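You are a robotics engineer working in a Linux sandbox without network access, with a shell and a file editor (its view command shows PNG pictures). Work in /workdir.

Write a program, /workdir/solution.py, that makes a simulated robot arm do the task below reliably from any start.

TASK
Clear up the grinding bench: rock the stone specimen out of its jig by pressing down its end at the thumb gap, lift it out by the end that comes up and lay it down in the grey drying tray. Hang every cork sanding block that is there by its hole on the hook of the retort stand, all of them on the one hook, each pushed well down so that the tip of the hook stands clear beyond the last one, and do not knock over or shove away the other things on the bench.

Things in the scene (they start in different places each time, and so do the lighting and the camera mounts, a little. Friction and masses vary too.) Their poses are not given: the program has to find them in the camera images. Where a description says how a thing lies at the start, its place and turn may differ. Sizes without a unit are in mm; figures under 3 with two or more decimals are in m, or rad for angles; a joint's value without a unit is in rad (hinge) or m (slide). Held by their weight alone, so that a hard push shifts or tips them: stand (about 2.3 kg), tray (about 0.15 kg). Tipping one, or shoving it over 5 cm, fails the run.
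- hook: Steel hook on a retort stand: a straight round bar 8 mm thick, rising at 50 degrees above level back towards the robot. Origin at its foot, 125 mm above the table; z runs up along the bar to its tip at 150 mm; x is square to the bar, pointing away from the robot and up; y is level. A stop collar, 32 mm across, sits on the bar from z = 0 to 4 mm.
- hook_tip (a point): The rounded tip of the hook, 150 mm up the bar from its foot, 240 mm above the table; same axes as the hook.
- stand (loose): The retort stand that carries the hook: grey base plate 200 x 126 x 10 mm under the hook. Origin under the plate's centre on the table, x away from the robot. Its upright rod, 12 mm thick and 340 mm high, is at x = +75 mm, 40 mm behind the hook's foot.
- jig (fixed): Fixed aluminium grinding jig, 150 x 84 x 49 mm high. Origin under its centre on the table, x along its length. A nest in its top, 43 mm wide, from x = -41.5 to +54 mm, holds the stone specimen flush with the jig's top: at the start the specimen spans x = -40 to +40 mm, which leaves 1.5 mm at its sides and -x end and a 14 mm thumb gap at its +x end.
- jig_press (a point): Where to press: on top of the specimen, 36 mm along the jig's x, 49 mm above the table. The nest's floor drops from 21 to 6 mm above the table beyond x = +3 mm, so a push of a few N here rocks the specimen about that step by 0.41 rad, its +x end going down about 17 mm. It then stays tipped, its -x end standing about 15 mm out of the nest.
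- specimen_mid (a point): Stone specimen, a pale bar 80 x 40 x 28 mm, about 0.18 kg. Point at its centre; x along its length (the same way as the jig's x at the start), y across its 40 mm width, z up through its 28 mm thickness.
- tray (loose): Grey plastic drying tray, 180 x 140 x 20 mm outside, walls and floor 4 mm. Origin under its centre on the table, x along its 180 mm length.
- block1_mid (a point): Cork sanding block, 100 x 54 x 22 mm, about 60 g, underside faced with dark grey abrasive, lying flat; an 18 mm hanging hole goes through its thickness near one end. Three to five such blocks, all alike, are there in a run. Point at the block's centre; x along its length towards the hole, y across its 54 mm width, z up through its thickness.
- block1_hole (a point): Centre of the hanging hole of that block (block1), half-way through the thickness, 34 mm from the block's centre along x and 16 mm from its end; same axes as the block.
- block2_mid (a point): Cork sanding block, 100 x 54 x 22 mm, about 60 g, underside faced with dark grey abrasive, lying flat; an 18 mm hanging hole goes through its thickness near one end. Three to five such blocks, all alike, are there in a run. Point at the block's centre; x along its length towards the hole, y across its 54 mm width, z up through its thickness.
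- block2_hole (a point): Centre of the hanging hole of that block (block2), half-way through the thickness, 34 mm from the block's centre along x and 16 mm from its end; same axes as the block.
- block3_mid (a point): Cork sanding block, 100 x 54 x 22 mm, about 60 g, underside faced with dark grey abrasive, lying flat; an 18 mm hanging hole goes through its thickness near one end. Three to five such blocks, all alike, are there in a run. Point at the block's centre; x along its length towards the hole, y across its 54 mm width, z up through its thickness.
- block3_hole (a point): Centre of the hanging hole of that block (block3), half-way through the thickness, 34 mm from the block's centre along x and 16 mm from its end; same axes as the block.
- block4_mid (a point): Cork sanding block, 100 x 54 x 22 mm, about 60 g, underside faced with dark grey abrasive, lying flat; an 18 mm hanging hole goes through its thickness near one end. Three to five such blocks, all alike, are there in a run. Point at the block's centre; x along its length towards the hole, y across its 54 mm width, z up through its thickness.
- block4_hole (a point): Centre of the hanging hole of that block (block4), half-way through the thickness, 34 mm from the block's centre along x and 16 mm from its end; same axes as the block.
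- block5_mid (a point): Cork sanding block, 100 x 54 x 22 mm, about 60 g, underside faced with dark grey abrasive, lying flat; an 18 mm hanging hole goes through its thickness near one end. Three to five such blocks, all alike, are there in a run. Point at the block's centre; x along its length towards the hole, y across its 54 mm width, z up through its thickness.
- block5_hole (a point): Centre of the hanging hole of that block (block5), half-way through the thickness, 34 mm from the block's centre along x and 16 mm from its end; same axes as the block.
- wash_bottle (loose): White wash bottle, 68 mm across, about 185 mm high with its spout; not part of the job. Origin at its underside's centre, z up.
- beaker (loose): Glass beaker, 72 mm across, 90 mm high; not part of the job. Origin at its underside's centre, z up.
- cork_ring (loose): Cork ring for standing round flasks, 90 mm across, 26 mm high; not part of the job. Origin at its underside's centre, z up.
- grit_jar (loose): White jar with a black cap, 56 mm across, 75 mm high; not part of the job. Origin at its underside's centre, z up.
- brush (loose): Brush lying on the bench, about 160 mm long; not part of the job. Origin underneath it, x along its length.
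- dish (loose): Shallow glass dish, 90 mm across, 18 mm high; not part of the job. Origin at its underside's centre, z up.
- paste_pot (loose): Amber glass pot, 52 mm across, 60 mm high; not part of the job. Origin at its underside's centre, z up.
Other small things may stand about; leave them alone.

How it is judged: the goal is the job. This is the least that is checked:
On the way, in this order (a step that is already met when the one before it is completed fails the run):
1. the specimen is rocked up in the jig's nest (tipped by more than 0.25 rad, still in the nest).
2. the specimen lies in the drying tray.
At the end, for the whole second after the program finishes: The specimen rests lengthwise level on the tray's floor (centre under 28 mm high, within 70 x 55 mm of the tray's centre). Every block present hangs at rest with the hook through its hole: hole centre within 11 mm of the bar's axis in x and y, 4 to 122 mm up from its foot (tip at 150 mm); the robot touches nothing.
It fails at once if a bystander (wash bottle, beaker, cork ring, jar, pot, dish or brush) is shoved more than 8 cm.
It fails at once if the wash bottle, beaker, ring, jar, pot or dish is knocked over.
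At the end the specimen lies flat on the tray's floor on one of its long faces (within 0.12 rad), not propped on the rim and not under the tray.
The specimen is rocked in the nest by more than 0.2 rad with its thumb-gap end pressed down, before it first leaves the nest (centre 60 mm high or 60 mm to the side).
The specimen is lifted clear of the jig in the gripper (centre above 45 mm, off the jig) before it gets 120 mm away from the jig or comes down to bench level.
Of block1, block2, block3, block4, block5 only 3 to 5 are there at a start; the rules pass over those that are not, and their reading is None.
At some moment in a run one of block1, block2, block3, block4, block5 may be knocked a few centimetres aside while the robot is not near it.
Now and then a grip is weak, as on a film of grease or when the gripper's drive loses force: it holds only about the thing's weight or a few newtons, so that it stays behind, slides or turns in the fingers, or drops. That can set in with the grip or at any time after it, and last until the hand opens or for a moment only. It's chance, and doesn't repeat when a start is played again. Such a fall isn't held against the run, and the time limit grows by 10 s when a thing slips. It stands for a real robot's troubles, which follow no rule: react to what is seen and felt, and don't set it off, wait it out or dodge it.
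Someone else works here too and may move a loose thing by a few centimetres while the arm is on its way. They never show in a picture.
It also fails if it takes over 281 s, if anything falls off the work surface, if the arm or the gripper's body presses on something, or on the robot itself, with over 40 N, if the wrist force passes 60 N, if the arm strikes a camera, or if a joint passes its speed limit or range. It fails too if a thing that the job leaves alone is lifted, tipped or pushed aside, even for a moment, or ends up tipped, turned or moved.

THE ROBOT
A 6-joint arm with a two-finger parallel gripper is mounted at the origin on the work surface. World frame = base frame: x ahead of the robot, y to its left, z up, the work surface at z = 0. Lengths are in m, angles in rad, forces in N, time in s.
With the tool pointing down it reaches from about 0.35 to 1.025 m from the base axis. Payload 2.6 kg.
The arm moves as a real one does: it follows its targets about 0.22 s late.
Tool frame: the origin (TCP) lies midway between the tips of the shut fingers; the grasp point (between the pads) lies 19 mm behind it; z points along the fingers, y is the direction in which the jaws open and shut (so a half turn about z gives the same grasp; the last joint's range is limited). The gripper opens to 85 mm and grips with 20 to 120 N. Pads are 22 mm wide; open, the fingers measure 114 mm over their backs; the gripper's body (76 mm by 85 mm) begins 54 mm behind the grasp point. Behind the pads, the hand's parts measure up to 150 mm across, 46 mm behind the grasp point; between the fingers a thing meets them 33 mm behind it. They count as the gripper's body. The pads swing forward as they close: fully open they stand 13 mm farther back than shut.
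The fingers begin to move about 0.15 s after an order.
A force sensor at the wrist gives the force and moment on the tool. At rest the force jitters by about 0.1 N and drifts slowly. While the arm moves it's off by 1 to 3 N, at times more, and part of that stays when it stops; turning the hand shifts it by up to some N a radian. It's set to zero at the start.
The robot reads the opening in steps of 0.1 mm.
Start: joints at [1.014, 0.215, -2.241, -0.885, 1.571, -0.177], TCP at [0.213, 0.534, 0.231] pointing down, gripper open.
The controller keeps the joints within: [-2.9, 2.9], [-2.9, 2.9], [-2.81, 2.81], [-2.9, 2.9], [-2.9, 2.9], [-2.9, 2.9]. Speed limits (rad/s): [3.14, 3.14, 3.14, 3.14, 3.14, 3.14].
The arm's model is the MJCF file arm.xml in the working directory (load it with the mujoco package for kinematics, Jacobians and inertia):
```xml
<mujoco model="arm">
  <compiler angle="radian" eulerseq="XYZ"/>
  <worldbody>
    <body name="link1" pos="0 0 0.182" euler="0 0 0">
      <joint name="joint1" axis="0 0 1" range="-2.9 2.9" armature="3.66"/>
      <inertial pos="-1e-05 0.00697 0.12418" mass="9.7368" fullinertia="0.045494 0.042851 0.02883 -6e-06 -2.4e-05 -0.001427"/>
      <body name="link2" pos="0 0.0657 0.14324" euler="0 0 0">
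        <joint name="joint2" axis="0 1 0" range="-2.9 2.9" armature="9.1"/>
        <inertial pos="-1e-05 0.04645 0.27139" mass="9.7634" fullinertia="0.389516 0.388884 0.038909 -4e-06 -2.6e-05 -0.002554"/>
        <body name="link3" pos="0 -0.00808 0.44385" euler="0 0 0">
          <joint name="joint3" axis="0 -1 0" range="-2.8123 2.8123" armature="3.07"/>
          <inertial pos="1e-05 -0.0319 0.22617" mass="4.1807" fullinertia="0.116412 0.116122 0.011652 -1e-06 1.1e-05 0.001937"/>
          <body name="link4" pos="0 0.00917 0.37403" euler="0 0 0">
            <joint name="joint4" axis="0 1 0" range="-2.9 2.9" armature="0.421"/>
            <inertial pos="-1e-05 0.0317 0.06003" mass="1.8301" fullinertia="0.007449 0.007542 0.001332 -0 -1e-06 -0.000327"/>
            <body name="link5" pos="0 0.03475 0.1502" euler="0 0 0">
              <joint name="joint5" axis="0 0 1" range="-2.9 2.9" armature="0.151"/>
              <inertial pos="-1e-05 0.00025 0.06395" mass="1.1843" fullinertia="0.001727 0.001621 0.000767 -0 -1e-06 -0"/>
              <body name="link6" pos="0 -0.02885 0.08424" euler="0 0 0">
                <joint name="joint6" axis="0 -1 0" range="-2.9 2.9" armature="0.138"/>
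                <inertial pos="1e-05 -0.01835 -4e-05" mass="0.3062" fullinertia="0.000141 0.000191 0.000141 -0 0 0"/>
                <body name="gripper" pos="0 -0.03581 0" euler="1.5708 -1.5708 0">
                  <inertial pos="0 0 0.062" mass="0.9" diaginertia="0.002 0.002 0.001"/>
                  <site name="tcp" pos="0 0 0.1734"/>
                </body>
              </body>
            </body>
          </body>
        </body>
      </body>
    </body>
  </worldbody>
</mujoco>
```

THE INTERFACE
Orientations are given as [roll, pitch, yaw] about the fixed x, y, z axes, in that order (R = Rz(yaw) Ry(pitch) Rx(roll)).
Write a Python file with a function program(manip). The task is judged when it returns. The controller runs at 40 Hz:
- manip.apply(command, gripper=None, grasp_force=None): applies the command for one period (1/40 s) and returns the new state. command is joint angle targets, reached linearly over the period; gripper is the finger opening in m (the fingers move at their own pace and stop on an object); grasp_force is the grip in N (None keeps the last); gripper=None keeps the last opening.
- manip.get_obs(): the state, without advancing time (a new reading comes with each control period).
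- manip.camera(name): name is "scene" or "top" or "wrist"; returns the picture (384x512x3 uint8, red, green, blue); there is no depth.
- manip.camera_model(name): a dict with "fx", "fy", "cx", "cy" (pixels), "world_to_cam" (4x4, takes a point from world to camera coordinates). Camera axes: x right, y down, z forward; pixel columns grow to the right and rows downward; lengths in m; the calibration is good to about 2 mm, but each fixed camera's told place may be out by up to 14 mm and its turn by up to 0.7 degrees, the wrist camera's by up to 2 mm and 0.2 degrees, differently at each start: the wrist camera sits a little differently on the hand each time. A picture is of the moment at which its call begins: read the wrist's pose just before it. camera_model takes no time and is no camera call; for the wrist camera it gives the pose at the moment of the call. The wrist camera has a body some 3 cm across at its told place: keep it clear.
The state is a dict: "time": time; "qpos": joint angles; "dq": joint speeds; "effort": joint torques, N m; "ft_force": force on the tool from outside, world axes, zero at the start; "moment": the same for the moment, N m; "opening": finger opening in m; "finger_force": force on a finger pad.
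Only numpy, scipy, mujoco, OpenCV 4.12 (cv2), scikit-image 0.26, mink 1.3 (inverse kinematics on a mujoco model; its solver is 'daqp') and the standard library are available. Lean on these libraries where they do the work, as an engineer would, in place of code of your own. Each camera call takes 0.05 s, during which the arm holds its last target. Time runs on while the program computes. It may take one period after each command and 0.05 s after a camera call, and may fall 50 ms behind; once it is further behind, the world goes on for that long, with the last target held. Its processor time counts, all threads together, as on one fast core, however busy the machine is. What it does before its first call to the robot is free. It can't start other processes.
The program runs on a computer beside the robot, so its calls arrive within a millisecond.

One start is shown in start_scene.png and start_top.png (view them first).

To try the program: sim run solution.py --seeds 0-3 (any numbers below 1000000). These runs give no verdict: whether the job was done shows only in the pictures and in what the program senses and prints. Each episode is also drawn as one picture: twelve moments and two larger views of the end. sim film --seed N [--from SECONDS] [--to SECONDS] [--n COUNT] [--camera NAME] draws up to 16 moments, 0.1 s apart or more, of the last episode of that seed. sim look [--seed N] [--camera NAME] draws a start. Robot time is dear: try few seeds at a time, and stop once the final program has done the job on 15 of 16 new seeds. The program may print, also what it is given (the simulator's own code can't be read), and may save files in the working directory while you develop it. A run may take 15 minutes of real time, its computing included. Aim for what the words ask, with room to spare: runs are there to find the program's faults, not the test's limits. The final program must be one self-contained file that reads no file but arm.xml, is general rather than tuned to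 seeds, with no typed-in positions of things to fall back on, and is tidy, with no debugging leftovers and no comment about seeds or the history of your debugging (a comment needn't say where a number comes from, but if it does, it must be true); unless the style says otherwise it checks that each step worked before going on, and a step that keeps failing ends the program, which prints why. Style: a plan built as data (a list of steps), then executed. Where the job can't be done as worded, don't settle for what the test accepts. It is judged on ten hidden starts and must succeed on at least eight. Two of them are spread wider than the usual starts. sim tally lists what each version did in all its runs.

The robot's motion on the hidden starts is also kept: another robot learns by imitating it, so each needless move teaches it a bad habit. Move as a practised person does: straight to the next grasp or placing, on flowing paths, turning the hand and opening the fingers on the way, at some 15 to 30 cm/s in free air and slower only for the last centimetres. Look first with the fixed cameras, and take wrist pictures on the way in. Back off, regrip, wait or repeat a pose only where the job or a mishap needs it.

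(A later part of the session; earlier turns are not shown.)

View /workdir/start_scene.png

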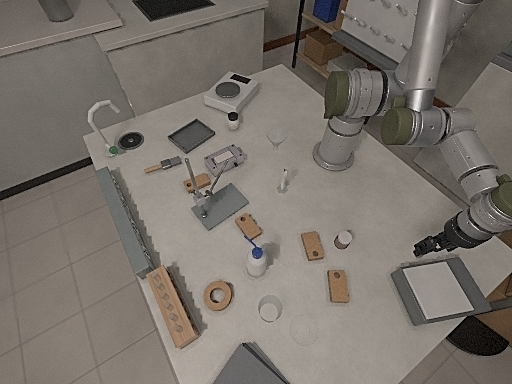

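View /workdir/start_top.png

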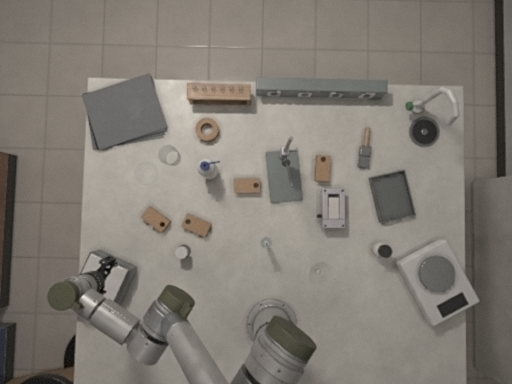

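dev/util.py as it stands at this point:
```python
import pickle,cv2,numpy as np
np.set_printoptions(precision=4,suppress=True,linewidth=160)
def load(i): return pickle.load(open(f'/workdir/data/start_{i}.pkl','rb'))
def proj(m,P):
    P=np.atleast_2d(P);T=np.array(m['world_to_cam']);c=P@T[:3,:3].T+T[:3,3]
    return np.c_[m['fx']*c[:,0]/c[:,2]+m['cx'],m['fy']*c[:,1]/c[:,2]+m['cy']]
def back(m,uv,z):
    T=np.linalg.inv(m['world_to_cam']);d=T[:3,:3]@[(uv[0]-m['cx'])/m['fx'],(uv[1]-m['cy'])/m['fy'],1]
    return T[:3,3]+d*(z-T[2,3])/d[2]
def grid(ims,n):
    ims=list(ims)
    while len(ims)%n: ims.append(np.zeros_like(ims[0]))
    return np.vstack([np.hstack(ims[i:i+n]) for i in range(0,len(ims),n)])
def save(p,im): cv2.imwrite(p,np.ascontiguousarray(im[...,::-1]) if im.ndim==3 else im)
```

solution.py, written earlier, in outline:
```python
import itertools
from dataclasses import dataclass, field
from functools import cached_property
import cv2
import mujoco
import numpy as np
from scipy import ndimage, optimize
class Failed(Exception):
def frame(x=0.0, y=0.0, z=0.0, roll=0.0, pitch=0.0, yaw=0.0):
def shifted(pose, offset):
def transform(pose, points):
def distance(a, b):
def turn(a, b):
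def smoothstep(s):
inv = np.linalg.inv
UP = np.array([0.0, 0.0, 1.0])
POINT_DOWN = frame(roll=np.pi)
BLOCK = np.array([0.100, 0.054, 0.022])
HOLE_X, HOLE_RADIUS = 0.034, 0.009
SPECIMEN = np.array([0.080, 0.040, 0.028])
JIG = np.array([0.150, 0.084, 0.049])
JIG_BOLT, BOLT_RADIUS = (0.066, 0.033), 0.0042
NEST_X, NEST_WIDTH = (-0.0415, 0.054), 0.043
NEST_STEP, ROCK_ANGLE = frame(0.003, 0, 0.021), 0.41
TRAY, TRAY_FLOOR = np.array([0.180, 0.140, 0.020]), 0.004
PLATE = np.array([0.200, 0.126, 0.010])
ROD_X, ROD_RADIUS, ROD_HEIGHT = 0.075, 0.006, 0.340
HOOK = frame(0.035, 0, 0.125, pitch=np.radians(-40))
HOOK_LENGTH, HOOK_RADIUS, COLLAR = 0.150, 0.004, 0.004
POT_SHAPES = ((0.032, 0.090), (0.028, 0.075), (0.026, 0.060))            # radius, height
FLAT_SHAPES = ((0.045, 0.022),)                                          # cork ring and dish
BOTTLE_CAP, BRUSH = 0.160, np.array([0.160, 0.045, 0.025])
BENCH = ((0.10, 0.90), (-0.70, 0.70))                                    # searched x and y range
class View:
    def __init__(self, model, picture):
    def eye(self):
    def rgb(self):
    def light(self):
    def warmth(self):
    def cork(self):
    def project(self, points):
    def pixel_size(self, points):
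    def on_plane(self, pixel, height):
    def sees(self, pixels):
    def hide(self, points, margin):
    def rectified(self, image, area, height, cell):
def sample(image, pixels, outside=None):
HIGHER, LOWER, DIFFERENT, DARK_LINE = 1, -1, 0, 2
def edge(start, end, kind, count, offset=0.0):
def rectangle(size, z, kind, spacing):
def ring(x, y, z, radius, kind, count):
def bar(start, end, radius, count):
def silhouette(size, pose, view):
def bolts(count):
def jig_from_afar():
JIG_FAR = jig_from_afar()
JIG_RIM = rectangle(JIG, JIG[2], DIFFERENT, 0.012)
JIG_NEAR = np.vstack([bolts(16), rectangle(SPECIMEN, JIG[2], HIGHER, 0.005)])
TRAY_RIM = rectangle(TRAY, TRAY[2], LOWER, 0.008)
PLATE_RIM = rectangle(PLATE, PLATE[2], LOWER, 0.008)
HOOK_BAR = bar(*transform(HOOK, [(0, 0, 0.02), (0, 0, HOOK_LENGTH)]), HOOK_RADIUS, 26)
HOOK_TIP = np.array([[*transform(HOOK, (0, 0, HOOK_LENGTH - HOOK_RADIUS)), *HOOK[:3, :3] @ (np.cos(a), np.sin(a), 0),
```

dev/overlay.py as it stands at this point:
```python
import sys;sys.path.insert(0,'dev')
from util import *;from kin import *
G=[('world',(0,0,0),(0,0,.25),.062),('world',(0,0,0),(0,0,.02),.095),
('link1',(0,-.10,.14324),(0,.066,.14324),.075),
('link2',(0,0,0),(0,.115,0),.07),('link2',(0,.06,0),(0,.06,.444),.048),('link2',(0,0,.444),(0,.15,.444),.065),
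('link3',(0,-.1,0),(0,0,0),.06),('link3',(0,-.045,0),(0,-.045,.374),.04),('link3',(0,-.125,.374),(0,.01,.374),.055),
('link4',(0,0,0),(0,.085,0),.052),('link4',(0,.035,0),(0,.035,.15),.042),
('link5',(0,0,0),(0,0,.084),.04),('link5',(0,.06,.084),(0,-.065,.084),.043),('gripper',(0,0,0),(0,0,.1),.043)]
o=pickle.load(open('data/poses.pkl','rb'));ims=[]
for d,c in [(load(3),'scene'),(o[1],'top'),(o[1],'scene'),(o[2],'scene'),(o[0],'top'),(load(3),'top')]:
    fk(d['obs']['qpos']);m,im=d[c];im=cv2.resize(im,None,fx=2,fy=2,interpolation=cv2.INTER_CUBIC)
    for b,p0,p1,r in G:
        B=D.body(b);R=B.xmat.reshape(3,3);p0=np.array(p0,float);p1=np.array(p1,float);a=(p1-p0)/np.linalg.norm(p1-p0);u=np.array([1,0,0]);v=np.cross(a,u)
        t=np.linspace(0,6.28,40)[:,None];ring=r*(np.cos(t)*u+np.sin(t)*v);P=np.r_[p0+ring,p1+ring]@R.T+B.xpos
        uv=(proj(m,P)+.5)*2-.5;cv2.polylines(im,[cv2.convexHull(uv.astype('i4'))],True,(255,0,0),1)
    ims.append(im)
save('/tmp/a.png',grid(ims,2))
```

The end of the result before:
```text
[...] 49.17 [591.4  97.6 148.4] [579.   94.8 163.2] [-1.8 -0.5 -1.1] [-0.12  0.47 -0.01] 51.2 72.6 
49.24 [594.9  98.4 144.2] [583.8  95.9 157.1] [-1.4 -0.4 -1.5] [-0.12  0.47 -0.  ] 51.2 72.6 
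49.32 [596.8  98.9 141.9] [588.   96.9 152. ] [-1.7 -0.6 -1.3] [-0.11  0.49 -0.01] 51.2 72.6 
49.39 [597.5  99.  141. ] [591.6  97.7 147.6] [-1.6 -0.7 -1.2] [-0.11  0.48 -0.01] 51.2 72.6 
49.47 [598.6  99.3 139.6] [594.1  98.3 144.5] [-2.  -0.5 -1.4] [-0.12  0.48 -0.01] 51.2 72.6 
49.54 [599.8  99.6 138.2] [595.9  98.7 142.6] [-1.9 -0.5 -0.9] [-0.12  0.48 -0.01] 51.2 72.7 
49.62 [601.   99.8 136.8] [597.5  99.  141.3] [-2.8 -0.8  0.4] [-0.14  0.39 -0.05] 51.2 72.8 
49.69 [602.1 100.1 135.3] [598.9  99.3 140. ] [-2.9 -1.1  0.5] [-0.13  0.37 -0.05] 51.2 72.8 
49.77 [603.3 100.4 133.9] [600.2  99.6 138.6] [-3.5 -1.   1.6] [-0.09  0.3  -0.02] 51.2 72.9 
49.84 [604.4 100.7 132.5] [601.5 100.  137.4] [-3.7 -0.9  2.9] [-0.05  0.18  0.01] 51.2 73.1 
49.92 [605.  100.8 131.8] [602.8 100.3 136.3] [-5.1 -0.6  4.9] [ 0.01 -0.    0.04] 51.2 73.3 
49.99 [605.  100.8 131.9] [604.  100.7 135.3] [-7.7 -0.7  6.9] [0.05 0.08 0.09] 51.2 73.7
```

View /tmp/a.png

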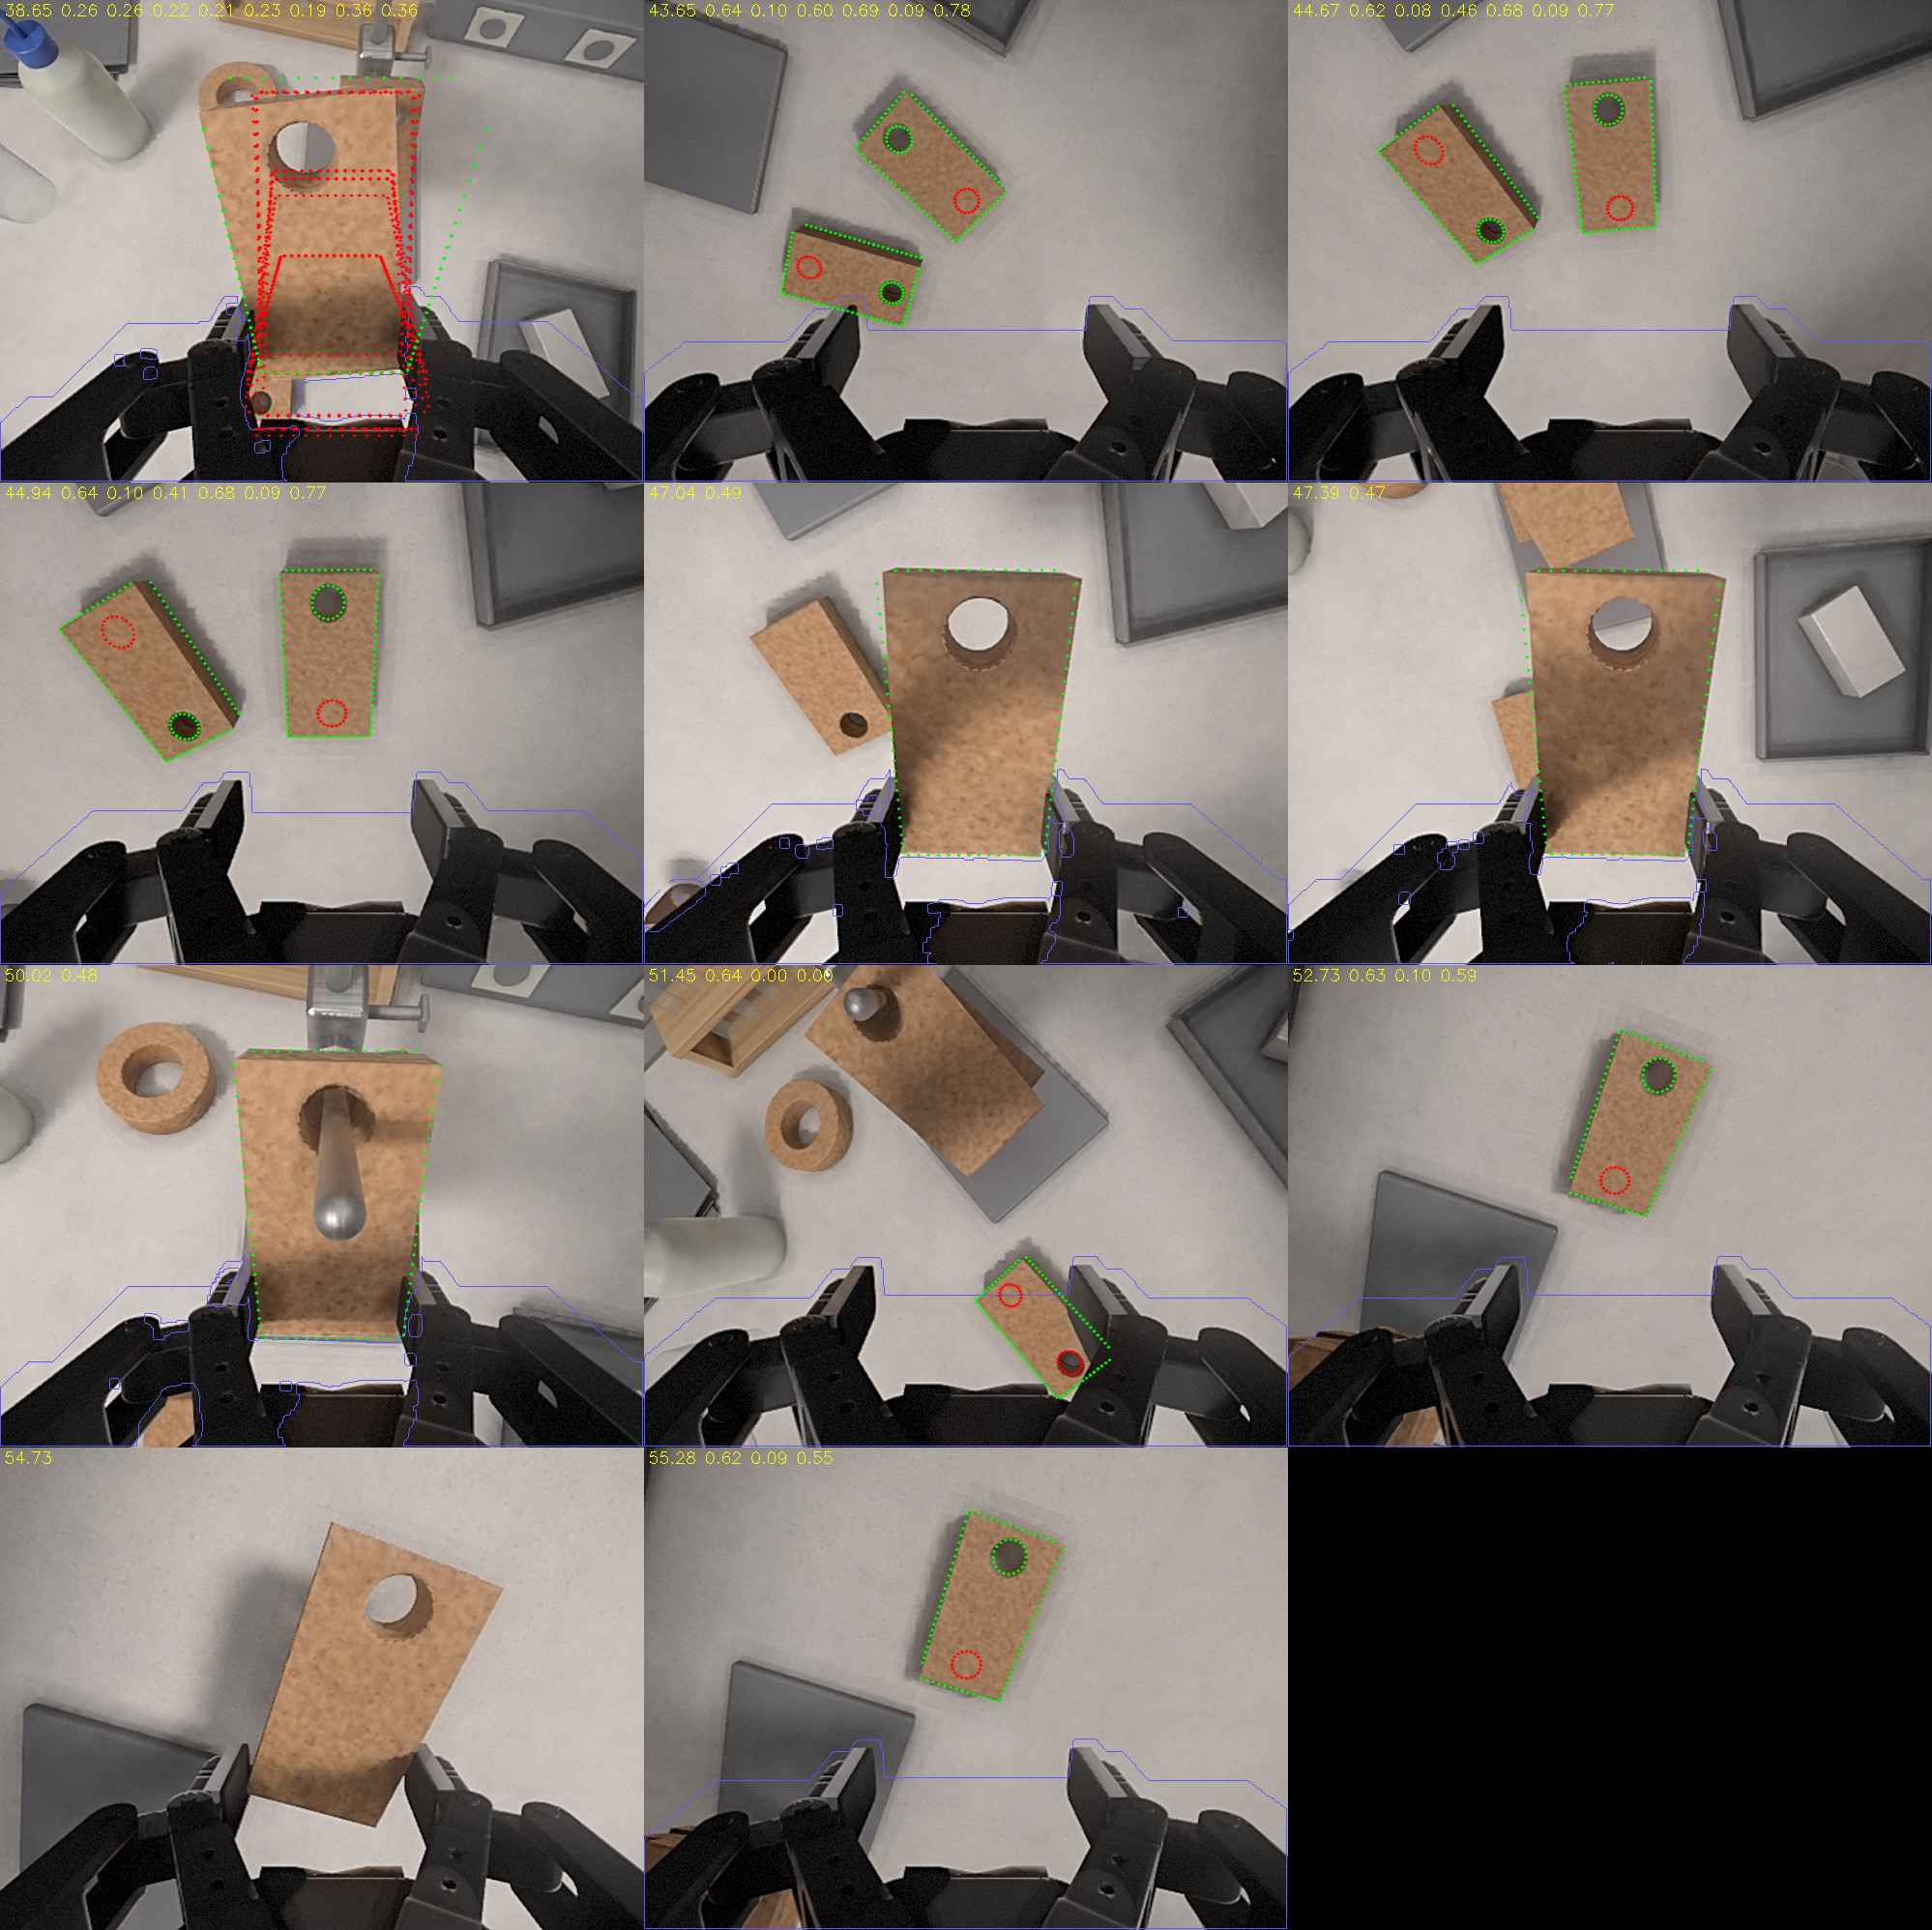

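```bash
cd /workdir; cat > dev/zoom.py <<'E'
import sys,pickle;sys.path.insert(0,'dev');sys.path.insert(0,'.')
from util import grid,save
from solution import *
ims=[]
for s in sys.argv[1:]:
  log,pics=pickle.load(open(f'data/run_{s}.pkl','rb'))
  for p in pics:
    F=[f for f in p['fits'] if len(f[0])>100 and (f[0][:,6]!=0).any()]
    if p['name']=='wrist' and F:
        v=View(p['model'],p['im']);o,a,b,sc,r=F[0];k=1.7
        im=cv2.resize(p['im'],None,fx=k,fy=k,interpolation=cv2.INTER_CUBIC)
        for u in edge_pixels(v,o,b)[0]: cv2.circle(im,tuple(((u+.5)*k*8-4).astype(int).tolist()),6,(0,255,0),-1,cv2.LINE_AA,3)
        cv2.putText(im,f"{s} {p['obs']['time']:.2f} {sc:.2f}",(4,16),0,.55,(255,255,0),1);ims.append(im[:480])
save('/tmp/a.png',grid(ims[:8],2))
E
python dev/zoom.py 2 1
```

View /tmp/a.png

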